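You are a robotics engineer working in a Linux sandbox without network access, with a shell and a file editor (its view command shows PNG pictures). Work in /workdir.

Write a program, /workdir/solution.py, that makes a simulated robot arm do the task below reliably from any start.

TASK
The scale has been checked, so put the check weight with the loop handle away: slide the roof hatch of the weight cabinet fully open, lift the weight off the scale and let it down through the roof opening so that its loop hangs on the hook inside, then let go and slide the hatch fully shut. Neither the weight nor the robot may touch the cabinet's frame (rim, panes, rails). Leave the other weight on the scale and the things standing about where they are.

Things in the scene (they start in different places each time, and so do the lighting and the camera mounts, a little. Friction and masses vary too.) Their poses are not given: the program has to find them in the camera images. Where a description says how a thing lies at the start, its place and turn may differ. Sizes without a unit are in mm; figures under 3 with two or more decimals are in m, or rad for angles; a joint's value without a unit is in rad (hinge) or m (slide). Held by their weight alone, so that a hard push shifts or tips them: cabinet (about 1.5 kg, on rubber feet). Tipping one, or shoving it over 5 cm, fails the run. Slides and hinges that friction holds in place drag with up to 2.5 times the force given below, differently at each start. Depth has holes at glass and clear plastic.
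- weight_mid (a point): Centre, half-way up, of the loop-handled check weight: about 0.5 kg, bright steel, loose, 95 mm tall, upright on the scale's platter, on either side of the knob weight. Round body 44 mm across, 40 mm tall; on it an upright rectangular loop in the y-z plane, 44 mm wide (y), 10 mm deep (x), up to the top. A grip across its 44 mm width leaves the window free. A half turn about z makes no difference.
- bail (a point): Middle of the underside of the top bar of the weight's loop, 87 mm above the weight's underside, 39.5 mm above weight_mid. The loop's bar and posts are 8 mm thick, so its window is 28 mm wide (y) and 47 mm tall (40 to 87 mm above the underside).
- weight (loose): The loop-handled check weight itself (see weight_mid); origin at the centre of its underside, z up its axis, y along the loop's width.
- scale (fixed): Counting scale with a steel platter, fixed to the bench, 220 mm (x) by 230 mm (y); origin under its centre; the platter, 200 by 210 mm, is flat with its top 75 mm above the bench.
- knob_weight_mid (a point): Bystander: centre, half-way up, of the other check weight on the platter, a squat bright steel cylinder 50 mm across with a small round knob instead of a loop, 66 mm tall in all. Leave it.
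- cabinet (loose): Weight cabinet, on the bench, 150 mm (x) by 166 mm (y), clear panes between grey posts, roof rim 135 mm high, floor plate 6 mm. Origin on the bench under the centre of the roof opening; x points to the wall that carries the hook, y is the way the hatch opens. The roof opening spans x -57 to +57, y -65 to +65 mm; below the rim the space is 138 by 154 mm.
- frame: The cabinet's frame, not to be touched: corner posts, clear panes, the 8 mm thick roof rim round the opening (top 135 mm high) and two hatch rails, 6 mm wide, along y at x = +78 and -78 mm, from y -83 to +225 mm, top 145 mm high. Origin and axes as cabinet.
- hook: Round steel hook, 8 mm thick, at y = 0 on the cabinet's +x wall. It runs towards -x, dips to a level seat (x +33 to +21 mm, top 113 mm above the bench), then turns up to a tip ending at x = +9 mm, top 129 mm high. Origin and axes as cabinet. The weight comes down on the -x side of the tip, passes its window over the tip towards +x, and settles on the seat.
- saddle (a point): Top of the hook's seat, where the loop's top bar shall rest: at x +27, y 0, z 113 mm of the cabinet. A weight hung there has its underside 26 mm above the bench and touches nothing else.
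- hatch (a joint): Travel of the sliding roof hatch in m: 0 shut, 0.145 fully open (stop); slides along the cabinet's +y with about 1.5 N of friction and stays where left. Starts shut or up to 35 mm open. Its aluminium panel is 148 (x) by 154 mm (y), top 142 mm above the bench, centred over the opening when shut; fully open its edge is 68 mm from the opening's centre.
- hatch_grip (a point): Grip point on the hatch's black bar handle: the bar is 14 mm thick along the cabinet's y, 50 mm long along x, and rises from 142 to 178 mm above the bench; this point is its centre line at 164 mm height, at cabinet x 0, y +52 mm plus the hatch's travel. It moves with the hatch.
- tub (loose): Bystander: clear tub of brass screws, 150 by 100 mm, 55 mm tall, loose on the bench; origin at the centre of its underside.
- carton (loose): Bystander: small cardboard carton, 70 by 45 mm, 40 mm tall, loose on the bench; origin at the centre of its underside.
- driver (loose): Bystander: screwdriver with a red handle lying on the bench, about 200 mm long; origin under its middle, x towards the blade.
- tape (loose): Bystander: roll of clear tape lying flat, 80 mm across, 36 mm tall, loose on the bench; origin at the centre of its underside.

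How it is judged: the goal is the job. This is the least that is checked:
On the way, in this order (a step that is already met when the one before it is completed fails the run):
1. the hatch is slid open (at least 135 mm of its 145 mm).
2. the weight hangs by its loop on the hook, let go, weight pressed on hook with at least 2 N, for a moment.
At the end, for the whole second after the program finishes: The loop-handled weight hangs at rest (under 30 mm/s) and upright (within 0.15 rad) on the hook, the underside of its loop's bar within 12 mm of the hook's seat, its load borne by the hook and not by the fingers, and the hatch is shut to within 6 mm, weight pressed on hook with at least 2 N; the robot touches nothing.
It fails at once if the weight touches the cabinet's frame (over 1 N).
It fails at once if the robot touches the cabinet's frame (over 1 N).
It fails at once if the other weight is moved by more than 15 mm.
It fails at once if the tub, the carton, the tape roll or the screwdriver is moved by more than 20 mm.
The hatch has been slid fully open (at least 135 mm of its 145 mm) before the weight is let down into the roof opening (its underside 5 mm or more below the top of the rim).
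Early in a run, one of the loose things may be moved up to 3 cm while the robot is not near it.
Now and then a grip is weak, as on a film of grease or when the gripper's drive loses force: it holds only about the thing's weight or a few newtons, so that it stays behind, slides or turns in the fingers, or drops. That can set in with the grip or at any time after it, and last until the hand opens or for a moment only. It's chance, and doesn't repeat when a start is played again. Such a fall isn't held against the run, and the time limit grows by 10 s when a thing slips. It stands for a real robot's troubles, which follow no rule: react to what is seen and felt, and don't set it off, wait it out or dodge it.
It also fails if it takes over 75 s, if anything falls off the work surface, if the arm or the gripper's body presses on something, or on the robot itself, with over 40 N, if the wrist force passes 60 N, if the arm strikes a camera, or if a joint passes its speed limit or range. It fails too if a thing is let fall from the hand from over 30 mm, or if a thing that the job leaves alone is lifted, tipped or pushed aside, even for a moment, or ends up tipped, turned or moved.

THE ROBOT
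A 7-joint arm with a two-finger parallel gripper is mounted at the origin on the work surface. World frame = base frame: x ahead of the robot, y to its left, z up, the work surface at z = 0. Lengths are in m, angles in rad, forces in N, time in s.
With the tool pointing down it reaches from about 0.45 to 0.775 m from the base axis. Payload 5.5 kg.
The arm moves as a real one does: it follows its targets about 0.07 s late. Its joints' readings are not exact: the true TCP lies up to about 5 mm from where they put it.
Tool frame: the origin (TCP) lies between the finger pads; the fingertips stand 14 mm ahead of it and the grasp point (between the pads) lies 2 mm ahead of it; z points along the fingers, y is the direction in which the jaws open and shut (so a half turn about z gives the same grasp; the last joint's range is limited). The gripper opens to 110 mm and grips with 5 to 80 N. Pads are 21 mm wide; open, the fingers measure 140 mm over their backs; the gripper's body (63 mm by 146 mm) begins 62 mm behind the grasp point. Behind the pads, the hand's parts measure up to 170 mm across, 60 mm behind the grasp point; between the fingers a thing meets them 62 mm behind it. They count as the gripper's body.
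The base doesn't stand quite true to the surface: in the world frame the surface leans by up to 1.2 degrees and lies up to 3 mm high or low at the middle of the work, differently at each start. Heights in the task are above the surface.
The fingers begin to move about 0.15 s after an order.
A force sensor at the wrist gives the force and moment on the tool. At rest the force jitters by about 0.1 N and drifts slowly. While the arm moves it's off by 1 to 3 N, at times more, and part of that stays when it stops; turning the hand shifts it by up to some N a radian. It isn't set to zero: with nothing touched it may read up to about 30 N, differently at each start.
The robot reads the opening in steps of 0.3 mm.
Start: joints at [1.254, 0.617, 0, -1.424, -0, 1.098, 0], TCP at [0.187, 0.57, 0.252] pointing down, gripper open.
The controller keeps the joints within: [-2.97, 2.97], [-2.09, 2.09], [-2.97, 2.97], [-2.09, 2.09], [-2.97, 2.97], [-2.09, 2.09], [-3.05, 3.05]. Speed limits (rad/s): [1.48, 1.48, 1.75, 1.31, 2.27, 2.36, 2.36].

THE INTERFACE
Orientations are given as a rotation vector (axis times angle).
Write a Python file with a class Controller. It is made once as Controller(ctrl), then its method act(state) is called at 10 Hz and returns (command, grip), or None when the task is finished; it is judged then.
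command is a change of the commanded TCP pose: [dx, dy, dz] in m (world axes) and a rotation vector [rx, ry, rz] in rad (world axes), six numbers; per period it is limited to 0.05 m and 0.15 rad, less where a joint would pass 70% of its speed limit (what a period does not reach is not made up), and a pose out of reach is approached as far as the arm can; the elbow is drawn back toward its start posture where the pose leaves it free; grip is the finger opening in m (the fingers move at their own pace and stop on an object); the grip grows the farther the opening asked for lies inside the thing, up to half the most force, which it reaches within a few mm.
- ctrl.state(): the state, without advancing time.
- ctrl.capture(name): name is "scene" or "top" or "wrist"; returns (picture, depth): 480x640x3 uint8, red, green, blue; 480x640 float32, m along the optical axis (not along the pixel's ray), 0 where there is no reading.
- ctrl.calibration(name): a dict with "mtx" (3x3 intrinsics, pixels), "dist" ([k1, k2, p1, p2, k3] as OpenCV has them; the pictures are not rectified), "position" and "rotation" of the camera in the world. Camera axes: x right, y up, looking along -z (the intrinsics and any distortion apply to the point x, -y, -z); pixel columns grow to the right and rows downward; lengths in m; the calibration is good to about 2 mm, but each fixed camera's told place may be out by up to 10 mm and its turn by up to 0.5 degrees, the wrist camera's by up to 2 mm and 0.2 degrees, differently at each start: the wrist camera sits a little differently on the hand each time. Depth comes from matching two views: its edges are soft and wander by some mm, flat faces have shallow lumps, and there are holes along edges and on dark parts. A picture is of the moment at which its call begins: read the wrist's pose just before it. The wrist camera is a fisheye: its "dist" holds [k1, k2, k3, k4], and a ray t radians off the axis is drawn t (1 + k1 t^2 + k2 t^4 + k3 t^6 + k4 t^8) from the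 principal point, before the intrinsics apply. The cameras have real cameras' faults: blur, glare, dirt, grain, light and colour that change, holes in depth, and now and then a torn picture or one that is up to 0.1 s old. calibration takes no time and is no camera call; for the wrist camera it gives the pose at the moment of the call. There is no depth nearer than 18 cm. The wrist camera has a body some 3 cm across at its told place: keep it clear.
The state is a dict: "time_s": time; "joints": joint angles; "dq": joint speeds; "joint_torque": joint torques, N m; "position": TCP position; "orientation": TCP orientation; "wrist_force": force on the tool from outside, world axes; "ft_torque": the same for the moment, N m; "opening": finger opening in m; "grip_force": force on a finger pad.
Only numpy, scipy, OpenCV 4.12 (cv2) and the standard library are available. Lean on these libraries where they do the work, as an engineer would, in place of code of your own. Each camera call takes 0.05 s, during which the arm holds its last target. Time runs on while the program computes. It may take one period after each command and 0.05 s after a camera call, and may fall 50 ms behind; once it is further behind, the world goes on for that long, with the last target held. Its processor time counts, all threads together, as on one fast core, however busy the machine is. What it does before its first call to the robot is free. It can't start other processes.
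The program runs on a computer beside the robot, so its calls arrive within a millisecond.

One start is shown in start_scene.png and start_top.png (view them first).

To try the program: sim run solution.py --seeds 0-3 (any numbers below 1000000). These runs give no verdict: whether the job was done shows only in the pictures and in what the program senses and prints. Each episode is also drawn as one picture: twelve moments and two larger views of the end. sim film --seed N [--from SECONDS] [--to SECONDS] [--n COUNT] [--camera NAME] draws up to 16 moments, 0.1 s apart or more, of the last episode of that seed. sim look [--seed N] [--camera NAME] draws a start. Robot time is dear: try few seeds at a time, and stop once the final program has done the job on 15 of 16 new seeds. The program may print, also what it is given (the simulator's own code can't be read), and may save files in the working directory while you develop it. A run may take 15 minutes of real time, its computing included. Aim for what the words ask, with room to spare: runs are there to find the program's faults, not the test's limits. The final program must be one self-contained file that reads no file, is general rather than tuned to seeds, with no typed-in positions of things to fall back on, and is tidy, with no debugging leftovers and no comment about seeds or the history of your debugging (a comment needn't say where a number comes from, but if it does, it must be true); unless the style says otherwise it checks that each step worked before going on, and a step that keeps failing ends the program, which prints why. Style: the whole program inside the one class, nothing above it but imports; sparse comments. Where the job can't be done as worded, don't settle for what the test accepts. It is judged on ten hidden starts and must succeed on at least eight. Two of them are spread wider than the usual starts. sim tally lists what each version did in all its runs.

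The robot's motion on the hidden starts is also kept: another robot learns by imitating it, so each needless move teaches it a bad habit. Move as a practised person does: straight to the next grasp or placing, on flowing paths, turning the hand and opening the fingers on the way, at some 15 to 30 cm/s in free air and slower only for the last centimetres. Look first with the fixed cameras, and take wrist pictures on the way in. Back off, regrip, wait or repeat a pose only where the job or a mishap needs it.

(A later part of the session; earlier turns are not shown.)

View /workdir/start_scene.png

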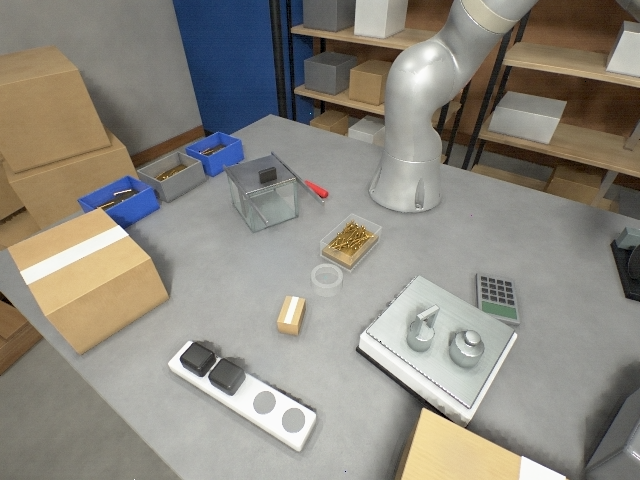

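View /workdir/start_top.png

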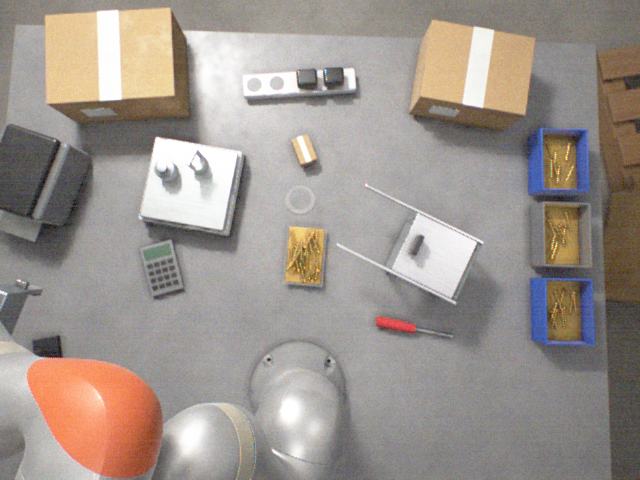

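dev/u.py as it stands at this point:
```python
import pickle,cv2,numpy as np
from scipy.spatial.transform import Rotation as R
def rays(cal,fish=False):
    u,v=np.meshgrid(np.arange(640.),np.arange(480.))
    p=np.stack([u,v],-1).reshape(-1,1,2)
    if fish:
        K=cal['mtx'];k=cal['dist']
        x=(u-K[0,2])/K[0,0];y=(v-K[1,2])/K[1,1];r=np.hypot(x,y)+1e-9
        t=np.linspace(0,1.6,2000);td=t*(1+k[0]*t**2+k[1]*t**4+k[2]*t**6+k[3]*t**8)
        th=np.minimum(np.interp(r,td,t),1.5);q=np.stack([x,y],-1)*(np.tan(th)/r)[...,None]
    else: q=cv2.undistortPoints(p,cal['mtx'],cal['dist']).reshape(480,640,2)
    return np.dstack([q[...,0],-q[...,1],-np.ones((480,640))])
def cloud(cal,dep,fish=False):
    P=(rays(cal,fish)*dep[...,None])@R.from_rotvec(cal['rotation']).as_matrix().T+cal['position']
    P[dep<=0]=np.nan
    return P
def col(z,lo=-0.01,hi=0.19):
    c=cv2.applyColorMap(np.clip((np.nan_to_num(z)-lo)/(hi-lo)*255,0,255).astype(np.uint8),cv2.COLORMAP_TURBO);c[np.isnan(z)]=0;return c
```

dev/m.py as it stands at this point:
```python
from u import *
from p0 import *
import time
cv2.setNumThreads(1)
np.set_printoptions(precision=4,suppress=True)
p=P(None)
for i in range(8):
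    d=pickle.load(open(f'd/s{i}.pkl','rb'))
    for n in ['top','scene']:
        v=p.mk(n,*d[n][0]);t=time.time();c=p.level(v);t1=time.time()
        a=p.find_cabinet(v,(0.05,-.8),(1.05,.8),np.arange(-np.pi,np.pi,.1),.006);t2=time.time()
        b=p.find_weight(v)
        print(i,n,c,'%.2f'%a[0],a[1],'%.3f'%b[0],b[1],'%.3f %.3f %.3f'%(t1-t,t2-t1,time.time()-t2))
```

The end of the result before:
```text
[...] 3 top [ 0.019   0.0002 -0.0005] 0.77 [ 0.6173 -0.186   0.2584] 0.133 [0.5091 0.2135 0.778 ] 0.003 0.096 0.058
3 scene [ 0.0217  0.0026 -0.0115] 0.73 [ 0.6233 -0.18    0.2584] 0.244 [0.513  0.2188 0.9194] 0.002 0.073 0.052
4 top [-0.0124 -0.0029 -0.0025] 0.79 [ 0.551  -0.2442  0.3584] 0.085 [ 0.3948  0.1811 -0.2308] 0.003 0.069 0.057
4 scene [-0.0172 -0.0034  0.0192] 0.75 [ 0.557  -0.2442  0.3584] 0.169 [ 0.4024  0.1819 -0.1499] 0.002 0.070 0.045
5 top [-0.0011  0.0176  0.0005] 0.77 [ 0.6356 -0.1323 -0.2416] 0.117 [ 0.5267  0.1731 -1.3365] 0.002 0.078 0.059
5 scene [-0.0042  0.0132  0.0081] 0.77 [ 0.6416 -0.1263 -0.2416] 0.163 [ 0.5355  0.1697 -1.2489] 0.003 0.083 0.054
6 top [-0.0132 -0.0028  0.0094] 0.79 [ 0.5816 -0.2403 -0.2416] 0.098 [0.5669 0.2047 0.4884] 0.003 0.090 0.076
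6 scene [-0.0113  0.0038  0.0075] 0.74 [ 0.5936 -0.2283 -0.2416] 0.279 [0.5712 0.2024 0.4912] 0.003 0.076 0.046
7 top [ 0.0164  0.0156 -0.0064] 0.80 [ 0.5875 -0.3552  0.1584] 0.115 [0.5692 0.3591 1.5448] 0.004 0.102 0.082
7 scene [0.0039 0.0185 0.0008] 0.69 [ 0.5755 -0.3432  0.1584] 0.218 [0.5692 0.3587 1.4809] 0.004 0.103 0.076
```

```bash
cd /workdir; cat > dev/hov_tail.py <<'E'
import pickle,time
class Controller(P):
    def __init__(s,ctrl):
        super().__init__(ctrl); s.g=s.run(); s.log=[]; s.pics=[]; s.grip=.11
    def act(s,st):
        s.st=st
        try: c=next(s.g)
        except StopIteration:
            fn='/workdir/d/hov_%d.pkl'%(time.time_ns()%10**12); print(fn)
            pickle.dump(dict(log=s.log,pics=s.pics,Rb=s.Rb,tb=s.tb,cab=s.cab,w=s.w),open(fn,'wb')); return None
        s.log.append((st,s.p.copy(),s.grip)); return c,s.grip
    def snap(s):
        st=s.ctrl.state(); cal=s.ctrl.calibration('wrist'); s.pics.append((st,cal)+tuple(s.ctrl.capture('wrist')))
    def go(s,q,T,snaps=()):
        a=s.q.copy(); n=int(T*10)
        pol=lambda q:np.array([np.hypot(q[0],q[1]),np.arctan2(q[1],q[0]),q[2],q[3]])
        for i in range(1,n+1):
            u=i/n; u=u*u*(3-2*u); z=pol(a)*(1-u)+pol(q)*u
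            s.q=np.array([z[0]*np.cos(z[1]),z[0]*np.sin(z[1]),z[2],z[3]])
            p=s.Rb@s.q[:3]+s.tb; R=Rot.from_matrix(s.Rb)*Rot.from_rotvec([0,0,s.q[3]])*Rot.from_rotvec([0,np.pi,0])
            c=np.r_[p-s.p,(R*s.R.inv()).as_rotvec()]; s.p,s.R=p,R
            if n-i in snaps: s.snap()
            yield c
    def run(s):
        v=s.look('top'); c=s.level(v)
        s.cab=s.find_cabinet(v,(0.05,-.8),(1.05,.8),np.arange(-np.pi,np.pi,.1),.006)[1]; s.w=s.find_weight(v)[1]
        s.Rb=Rot.from_rotvec([c[1],-c[0],0]).as_matrix(); s.tb=np.array([0,0,-c[0]*.55])
        s.p=s.st['position'].copy(); s.R=Rot.from_rotvec(s.st['orientation'])
        x=-s.R.as_matrix()[:,0]; s.q=np.r_[s.Rb.T@(s.p-s.tb),np.arctan2(x[1],x[0])]
        a=s.cab[2]; h=s.cab[:2]+.07*np.array([-np.sin(a),np.cos(a)])
        yield from s.go(np.r_[h,.27,a],3.5,(9,6,3,0))
        s.grip=.05
        yield from s.go(np.r_[h,.215,a],.8,(4,))
        yield from s.go(s.q,.5,(0,))
        s.grip=.07
        w=s.w[2]; b=np.arctan2(s.w[1],s.w[0]); w=b+(w-b+np.pi/2)%np.pi-np.pi/2
        yield from s.go(np.r_[s.w[:2],.26,w],2.2,(6,3,0))
        yield from s.go(np.r_[s.w[:2],.205,w],.8,(4,))
        yield from s.go(s.q,.5,(0,))
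E
cat dev/p0.py dev/hov_tail.py > dev/hov.py; sim run dev/hov.py --seeds 0-3 | tee dev/l; i=0; for f in $(grep -o '/workdir/d/hov_[0-9]*.pkl' dev/l); do mv $f d/h$i.pkl; i=$((i+1)); done
cat > dev/m.py <<'E'
from u import *
np.set_printoptions(precision=4,suppress=True,linewidth=200)
D=[pickle.load(open(f'd/h{i}.pkl','rb')) for i in range(4)]
for st,p,g in D[0]['log']: print('%.2f'%st['time_s'],st['position'],(p-st['position'])*1000,st['wrist_force'].round(1),st['ft_torque'].round(3),g,'%.4f'%st['opening'])
cv2.imwrite('pics/a.png',np.vstack([np.hstack([d['pics'][k][2][:,:,::-1] for k in (1,3,5)]) for d in D]))
cv2.imwrite('pics/b.png',np.vstack([np.hstack([cv2.resize(d['pics'][k][2][120:360,160:480,::-1],None,fx=2,fy=2,interpolation=cv2.INTER_CUBIC) for k in (8,10)]+[cv2.resize(col(cloud(d['pics'][8][1],d['pics'][8][3],True)[...,2],.06,.18)[120:360,160:480],None,fx=2,fy=2,interpolation=0)]) for d in D]))
E
python3 dev/m.py
```

View /workdir/pics/a.png

View /workdir/pics/b.png

```text
seed 0: ran (10.2 s)
  peaks (forces smoothed over 0.04 s; joint_speed as a share of its limit): {'wrist_N': 8.33, 'joint_speed': 0.42}
  printed:
    /workdir/d/hov_799747078973.pkl
seed 1: ran (10.2 s)
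  peaks (forces smoothed over 0.04 s; joint_speed as a share of its limit): {'wrist_N': 7.66, 'joint_speed': 0.36}
  printed:
    /workdir/d/hov_799869862251.pkl
seed 2: ran (10.2 s)
  peaks (forces smoothed over 0.04 s; joint_speed as a share of its limit): {'wrist_N': 8.89, 'joint_speed': 0.45}
  printed:
    /workdir/d/hov_799625945446.pkl
seed 3: ran (10.2 s)
  peaks (forces smoothed over 0.04 s; joint_speed as a share of its limit): {'wrist_N': 7.4, 'joint_speed': 0.38}
  printed:
    /workdir/d/hov_797403371652.pkl
seed 0 drawn, picture: /workdir/pics/film_12_0.png
seed 1 drawn, picture: /workdir/pics/film_12_1.png
seed 2 drawn, picture: /workdir/pics/film_12_2.png
seed 3 drawn, picture: /workdir/pics/film_12_3.png
4 run
0.00 [0.1869 0.5702 0.2515] [ 2.243  -0.7279  0.0505] [  5.6  10.6 -17.7] [ 0.455 -0.047  0.114] 0.11 0.1105
0.15 [0.1876 0.57   0.2515] [ 8.0899 -2.713   0.2174] [  5.1  11.2 -17.7] [ 0.467 -0.022  0.118] 0.11 0.1105
0.25 [0.1914 0.5687 0.2516] [14.8018 -5.0842  0.3167] [  4.7  10.6 -18. ] [0.447 0.007 0.121] 0.11 0.1102
0.35 [0.1992 0.566  0.2518] [21.1591 -7.7325  0.4563] [  4.7  11.9 -17.2] [ 0.454 -0.002  0.108] 0.11 0.1099
0.45 [0.211  0.5618 0.2521] [ 26.846  -10.6531   0.5962] [  5.   10.9 -17.3] [ 0.453 -0.004  0.106] 0.11 0.1099
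0.55 [0.2263 0.5559 0.2524] [ 31.8939 -13.8591   0.7137] [  4.8  11.3 -18.7] [ 0.467 -0.015  0.12 ] 0.11 0.1099
0.65 [0.2448 0.5482 0.2528] [ 36.2413 -17.4071   0.8136] [  4.7  12.1 -17.5] [ 0.479 -0.032  0.114] 0.11 0.1099
0.75 [0.2659 0.5384 0.2533] [ 39.8561 -21.2991   0.8782] [  3.8  10.5 -17.1] [ 0.487 -0.036  0.118] 0.11 0.1099
0.85 [0.2895 0.5263 0.2538] [ 42.6757 -25.4826   0.9555] [  5.6  10.2 -17.6] [ 0.492 -0.052  0.107] 0.11 0.1099
0.95 [0.3148 0.5117 0.2543] [ 44.6758 -29.9269   1.0001] [  4.8  10.3 -18.4] [ 0.499 -0.051  0.106] 0.11 0.1099
1.05 [0.3415 0.4946 0.2549] [ 45.8286 -34.5437   1.0297] [  5.4  11.4 -17.7] [ 0.495 -0.062  0.104] 0.11 0.1099
1.15 [0.3691 0.4746 0.2556] [ 46.1116 -39.2237   1.0598] [  6.2  11.3 -17.8] [ 0.502 -0.082  0.111] 0.11 0.1099
1.25 [0.3969 0.4519 0.2562] [ 45.55   -43.8821   1.0738] [  5.3  11.2 -17.6] [ 0.513 -0.096  0.099] 0.11 0.1099
1.35 [0.4246 0.4263 0.2568] [ 44.1484 -48.3605   1.0847] [  5.3  12.  -19.3] [ 0.515 -0.092  0.108] 0.11 0.1099
1.45 [0.4516 0.3981 0.2575] [ 41.9725 -52.5826   1.078 ] [  5.8  10.1 -18. ] [ 0.52  -0.117  0.095] 0.11 0.1099
1.55 [0.4774 0.3672 0.2581] [ 39.0731 -56.4054   1.0761] [  5.9  12.  -17.6] [ 0.53  -0.126  0.101] 0.11 0.1099
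1.65 [0.5017 0.3339 0.2588] [ 35.5491 -59.7079   1.0584] [  6.6  12.1 -17. ] [ 0.536 -0.156  0.103] 0.11 0.1099
1.75 [0.5238 0.2986 0.2594] [ 31.5054 -62.4019   1.0378] [  6.1  12.  -18.3] [ 0.53  -0.151  0.088] 0.11 0.1099
1.85 [0.5437 0.2615 0.26  ] [ 27.0908 -64.4213   1.0213] [  7.2  10.7 -18.3] [ 0.516 -0.177  0.099] 0.11 0.1099
1.95 [0.5609 0.223  0.2606] [ 22.4035 -65.6719   1.0002] [  7.9  11.  -18.4] [ 0.532 -0.188  0.079] 0.11 0.1099
2.05 [0.5754 0.1837 0.2612] [ 17.6129 -66.1346   0.9706] [  7.9  10.8 -17.6] [ 0.511 -0.199  0.089] 0.11 0.1099
2.15 [0.5869 0.144  0.2618] [ 12.8529 -65.7936   0.9494] [  5.7  11.5 -18.3] [ 0.525 -0.199  0.09 ] 0.11 0.1099
2.25 [0.5956 0.1043 0.2624] [  8.2862 -64.6451   0.9187] [  6.9  10.4 -16.8] [ 0.502 -0.207  0.079] 0.11 0.1099
2.35 [0.6015 0.0651 0.2629] [  4.0196 -62.7182   0.891 ] [  6.7  10.3 -18.3] [ 0.496 -0.218  0.082] 0.11 0.1099
2.45 [0.6047 0.027  0.2635] [  0.1872 -60.073    0.8489] [  6.3  11.2 -18.1] [ 0.499 -0.232  0.067] 0.11 0.1099
2.55 [ 0.6056 -0.0096  0.264 ] [ -3.1065 -56.7337   0.8058] [  6.4  10.1 -17.9] [ 0.482 -0.234  0.077] 0.11 0.1099
2.70 [ 0.6042 -0.0451  0.2645] [ -5.722  -52.0772   0.7679] [  6.5  15.8 -18.8] [ 0.807 -0.251  0.067] 0.11 0.1099
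2.80 [ 0.6013 -0.0766  0.2649] [ -7.7975 -48.5508   0.722 ] [  7.2   9.8 -19. ] [ 0.466 -0.237  0.061] 0.11 0.1099
2.90 [ 0.597  -0.1067  0.2654] [ -9.042  -43.4181   0.646 ] [  6.8   9.2 -17.4] [ 0.483 -0.24   0.052] 0.11 0.1099
3.05 [ 0.5917 -0.1342  0.2658] [ -9.4604 -37.4893   0.5829] [  7.2  13.  -17.4] [ 0.732 -0.314  0.058] 0.11 0.1099
3.15 [ 0.5861 -0.1573  0.2661] [ -9.4263 -32.5207   0.5146] [  6.3   9.9 -18.3] [ 0.474 -0.232  0.044] 0.11 0.1099
3.25 [ 0.5804 -0.1779  0.2664] [ -8.5113 -26.3689   0.4214] [  6.1   9.4 -17.3] [ 0.465 -0.234  0.041] 0.11 0.1099
3.40 [ 0.575  -0.1951  0.2667] [ -6.8993 -19.738    0.3376] [  6.1  11.9 -17.5] [ 0.627 -0.281  0.038] 0.11 0.1099
3.50 [ 0.5707 -0.2078  0.2669] [ -4.9906 -13.5178   0.22  ] [  6.1  10.1 -18.3] [ 0.465 -0.225  0.041] 0.11 0.1099
3.60 [ 0.5673 -0.217   0.2671] [-2.4549 -6.4701  0.1052] [  5.3   9.6 -18.6] [ 0.455 -0.23   0.046] 0.11 0.1099
3.75 [ 0.5654 -0.2222  0.2672] [-0.5302 -1.2642 -2.3481] [  6.1  10.6 -18.3] [ 0.529 -0.247  0.04 ] 0.05 0.1099
3.85 [ 0.5649 -0.2235  0.2664] [-0.061   0.1224 -7.764 ] [  5.9   9.6 -17.3] [ 0.469 -0.236  0.051] 0.05 0.1099
3.95 [ 0.5649 -0.2235  0.2627] [ -0.0948   0.239  -12.8975] [  5.8  10.4 -17.3] [ 0.494 -0.238  0.041] 0.05 0.1007
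4.05 [ 0.5648 -0.2234  0.2556] [ -0.0652   0.235  -15.8864] [  6.1  10.3 -17.4] [ 0.506 -0.251  0.038] 0.05 0.0649
4.20 [ 0.5649 -0.2233  0.2461] [ -0.0953   0.2683 -16.504 ] [  6.3   9.8 -16. ] [ 0.502 -0.249  0.04 ] 0.05 0.0505
4.30 [ 0.5648 -0.2231  0.2363] [ -0.0749   0.2253 -15.5284] [  6.3  10.  -17.7] [ 0.505 -0.25   0.049] 0.05 0.0502
4.40 [ 0.5648 -0.223   0.2266] [ -0.012    0.1661 -12.0746] [  5.3  10.4 -18. ] [ 0.494 -0.242  0.038] 0.05 0.0499
4.50 [ 0.5647 -0.2229  0.2187] [ 0.0174  0.0682 -6.5109] [  6.1  10.1 -18.1] [ 0.484 -0.242  0.041] 0.05 0.0499
4.60 [ 0.5647 -0.2228  0.2138] [ 0.0868 -0.0105 -1.5808] [  6.1  10.4 -18.3] [ 0.497 -0.236  0.038] 0.05 0.0499
4.70 [ 0.5647 -0.2228  0.2122] [ 0.066  -0.0195  0.0153] [  5.6  10.3 -18. ] [ 0.496 -0.231  0.038] 0.05 0.0499
4.80 [ 0.5647 -0.2228  0.2122] [0.0135 0.0142 0.0213] [  5.9  10.3 -17.9] [ 0.5   -0.24   0.042] 0.05 0.0499
4.90 [ 0.5647 -0.2228  0.2122] [-0.0027  0.0098  0.0015] [  5.8  10.3 -17.8] [ 0.491 -0.243  0.043] 0.05 0.0499
5.00 [ 0.5647 -0.2228  0.2122] [0.0003 0.0111 0.0166] [  5.7  10.3 -17.7] [ 0.491 -0.227  0.039] 0.05 0.0499
5.15 [ 0.5647 -0.2228  0.2122] [1.0085 2.9495 0.3022] [  5.6  10.2 -17.9] [ 0.499 -0.237  0.04 ] 0.07 0.0499
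5.25 [ 0.5651 -0.2218  0.2123] [ 3.4298 10.286   1.0827] [  5.6   9.1 -17.8] [ 0.458 -0.231  0.042] 0.07 0.0499
5.35 [ 0.5667 -0.2171  0.2128] [ 6.0459 19.0294  1.9789] [  5.7   9.4 -17.3] [ 0.44  -0.216  0.048] 0.07 0.0590
5.45 [ 0.5699 -0.207   0.2138] [ 7.8312 26.9198  2.7943] [  5.4   9.2 -17.6] [ 0.439 -0.223  0.031] 0.07 0.0688
5.55 [ 0.5745 -0.192   0.2154] [ 8.7088 34.      3.5022] [  5.9   9.9 -16.8] [ 0.461 -0.229  0.047] 0.07 0.0698
5.65 [ 0.5797 -0.1727  0.2174] [ 8.6595 40.2234  4.1182] [  5.3   9.4 -17.2] [ 0.451 -0.24   0.045] 0.07 0.0701
5.75 [ 0.585  -0.1494  0.2198] [ 7.7336 45.5764  4.6408] [  6.3   9.  -17.4] [ 0.47  -0.256  0.04 ] 0.07 0.0701
5.85 [ 0.59   -0.1228  0.2225] [ 5.9851 49.9583  5.0651] [  6.5   9.3 -18.2] [ 0.478 -0.26   0.04 ] 0.07 0.0701
5.95 [ 0.594  -0.0934  0.2255] [ 3.5728 53.3201  5.398 ] [  7.6   9.6 -17.2] [ 0.477 -0.267  0.041] 0.07 0.0701
6.05 [ 0.5968 -0.0618  0.2287] [ 0.655  55.5799  5.6332] [  6.4   9.8 -17.6] [ 0.489 -0.261  0.033] 0.07 0.0701
6.15 [ 0.5978 -0.0286  0.232 ] [-2.5411 56.7147  5.78  ] [  6.2  10.3 -17.1] [ 0.5   -0.274  0.044] 0.07 0.0701
6.25 [0.5969 0.0054 0.2355] [-5.8376 56.7135  5.8078] [  5.6   9.7 -17.5] [ 0.509 -0.265  0.034] 0.07 0.0701
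6.35 [0.5941 0.0397 0.239 ] [-8.9656 55.587   5.7438] [  6.    9.7 -17. ] [ 0.499 -0.28   0.035] 0.07 0.0701
6.45 [0.5893 0.0734 0.2425] [-11.7266  53.3912   5.5871] [  6.3  10.7 -18.1] [ 0.51  -0.259  0.047] 0.07 0.0701
6.55 [0.5828 0.106  0.2459] [-13.9155  50.2198   5.3301] [  5.    9.3 -18.1] [ 0.515 -0.261  0.035] 0.07 0.0701
6.65 [0.5748 0.1368 0.2491] [-15.3653  46.1275   4.9835] [  7.3  10.1 -18.1] [ 0.519 -0.272  0.039] 0.07 0.0701
6.80 [0.5656 0.1659 0.2523] [-15.6849  40.6692   4.4494] [  6.9   6.1 -18.5] [ 0.274 -0.326  0.036] 0.07 0.0701
6.90 [0.5564 0.1909 0.255 ] [-15.5926  35.8529   4.0173] [  5.6  10.3 -16. ] [ 0.52  -0.244  0.045] 0.07 0.0701
7.00 [0.5469 0.2135 0.2575] [-14.1594  29.5236   3.3532] [  5.9  10.8 -17.6] [ 0.532 -0.233  0.039] 0.07 0.0701
7.15 [0.5379 0.2327 0.2597] [-11.5153  22.3526   2.5688] [  7.4   8.2 -17.1] [ 0.344 -0.31   0.041] 0.07 0.0701
7.25 [0.5307 0.247  0.2613] [-8.451  15.5597  1.8146] [  5.6  10.8 -18.6] [ 0.541 -0.238  0.044] 0.07 0.0701
7.35 [0.525  0.2576 0.2625] [-4.2449  7.548   0.8818] [  6.2  10.8 -17.2] [ 0.537 -0.211  0.047] 0.07 0.0701
7.50 [0.5217 0.2636 0.2632] [-0.8992  1.5843 -2.1817] [  6.4   9.7 -17.8] [ 0.471 -0.256  0.041] 0.07 0.0701
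7.60 [0.5209 0.2652 0.2626] [-0.0719  0.0812 -7.7525] [  6.1  10.7 -17.6] [ 0.534 -0.234  0.054] 0.07 0.0701
7.70 [0.5209 0.2653 0.2589] [ -0.0984   0.0953 -12.8973] [  6.1  10.4 -17.5] [ 0.496 -0.253  0.046] 0.07 0.0701
7.80 [0.5208 0.2653 0.2518] [ -0.0701   0.1773 -15.8873] [  6.2  10.6 -17.3] [ 0.494 -0.242  0.039] 0.07 0.0701
7.95 [0.5209 0.2655 0.2423] [ -0.1332   0.1821 -16.5273] [  5.8  10.4 -16.2] [ 0.506 -0.243  0.051] 0.07 0.0701
8.05 [0.5208 0.2656 0.2325] [ -0.0789   0.1783 -15.5258] [  6.1  10.7 -18.1] [ 0.499 -0.237  0.035] 0.07 0.0701
8.15 [0.5207 0.2657 0.2229] [ -0.0243   0.1556 -12.0785] [  5.4   9.8 -17.9] [ 0.496 -0.236  0.042] 0.07 0.0701
8.25 [0.5207 0.2657 0.2149] [ 0.02    0.1139 -6.5196] [  5.8   9.6 -17.9] [ 0.485 -0.231  0.039] 0.07 0.0701
8.35 [0.5206 0.2658 0.21  ] [ 0.0849  0.0898 -1.5735] [  5.5   9.5 -17.7] [ 0.486 -0.233  0.039] 0.07 0.0701
8.45 [0.5207 0.2658 0.2084] [0.0494 0.0621 0.0103] [  5.8  10.2 -17.7] [ 0.496 -0.239  0.04 ] 0.07 0.0701
8.55 [0.5207 0.2658 0.2084] [0.0142 0.0189 0.0375] [  5.8  10.2 -17.7] [ 0.505 -0.24   0.04 ] 0.07 0.0701
8.65 [0.5207 0.2659 0.2084] [0.0028 0.0017 0.0121] [  5.9  10.  -17.7] [ 0.497 -0.229  0.039] 0.07 0.0701
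8.75 [0.5207 0.2659 0.2084] [0.003  0.0011 0.0044] [  5.8  10.1 -17.8] [ 0.495 -0.242  0.044] 0.07 0.0701
```

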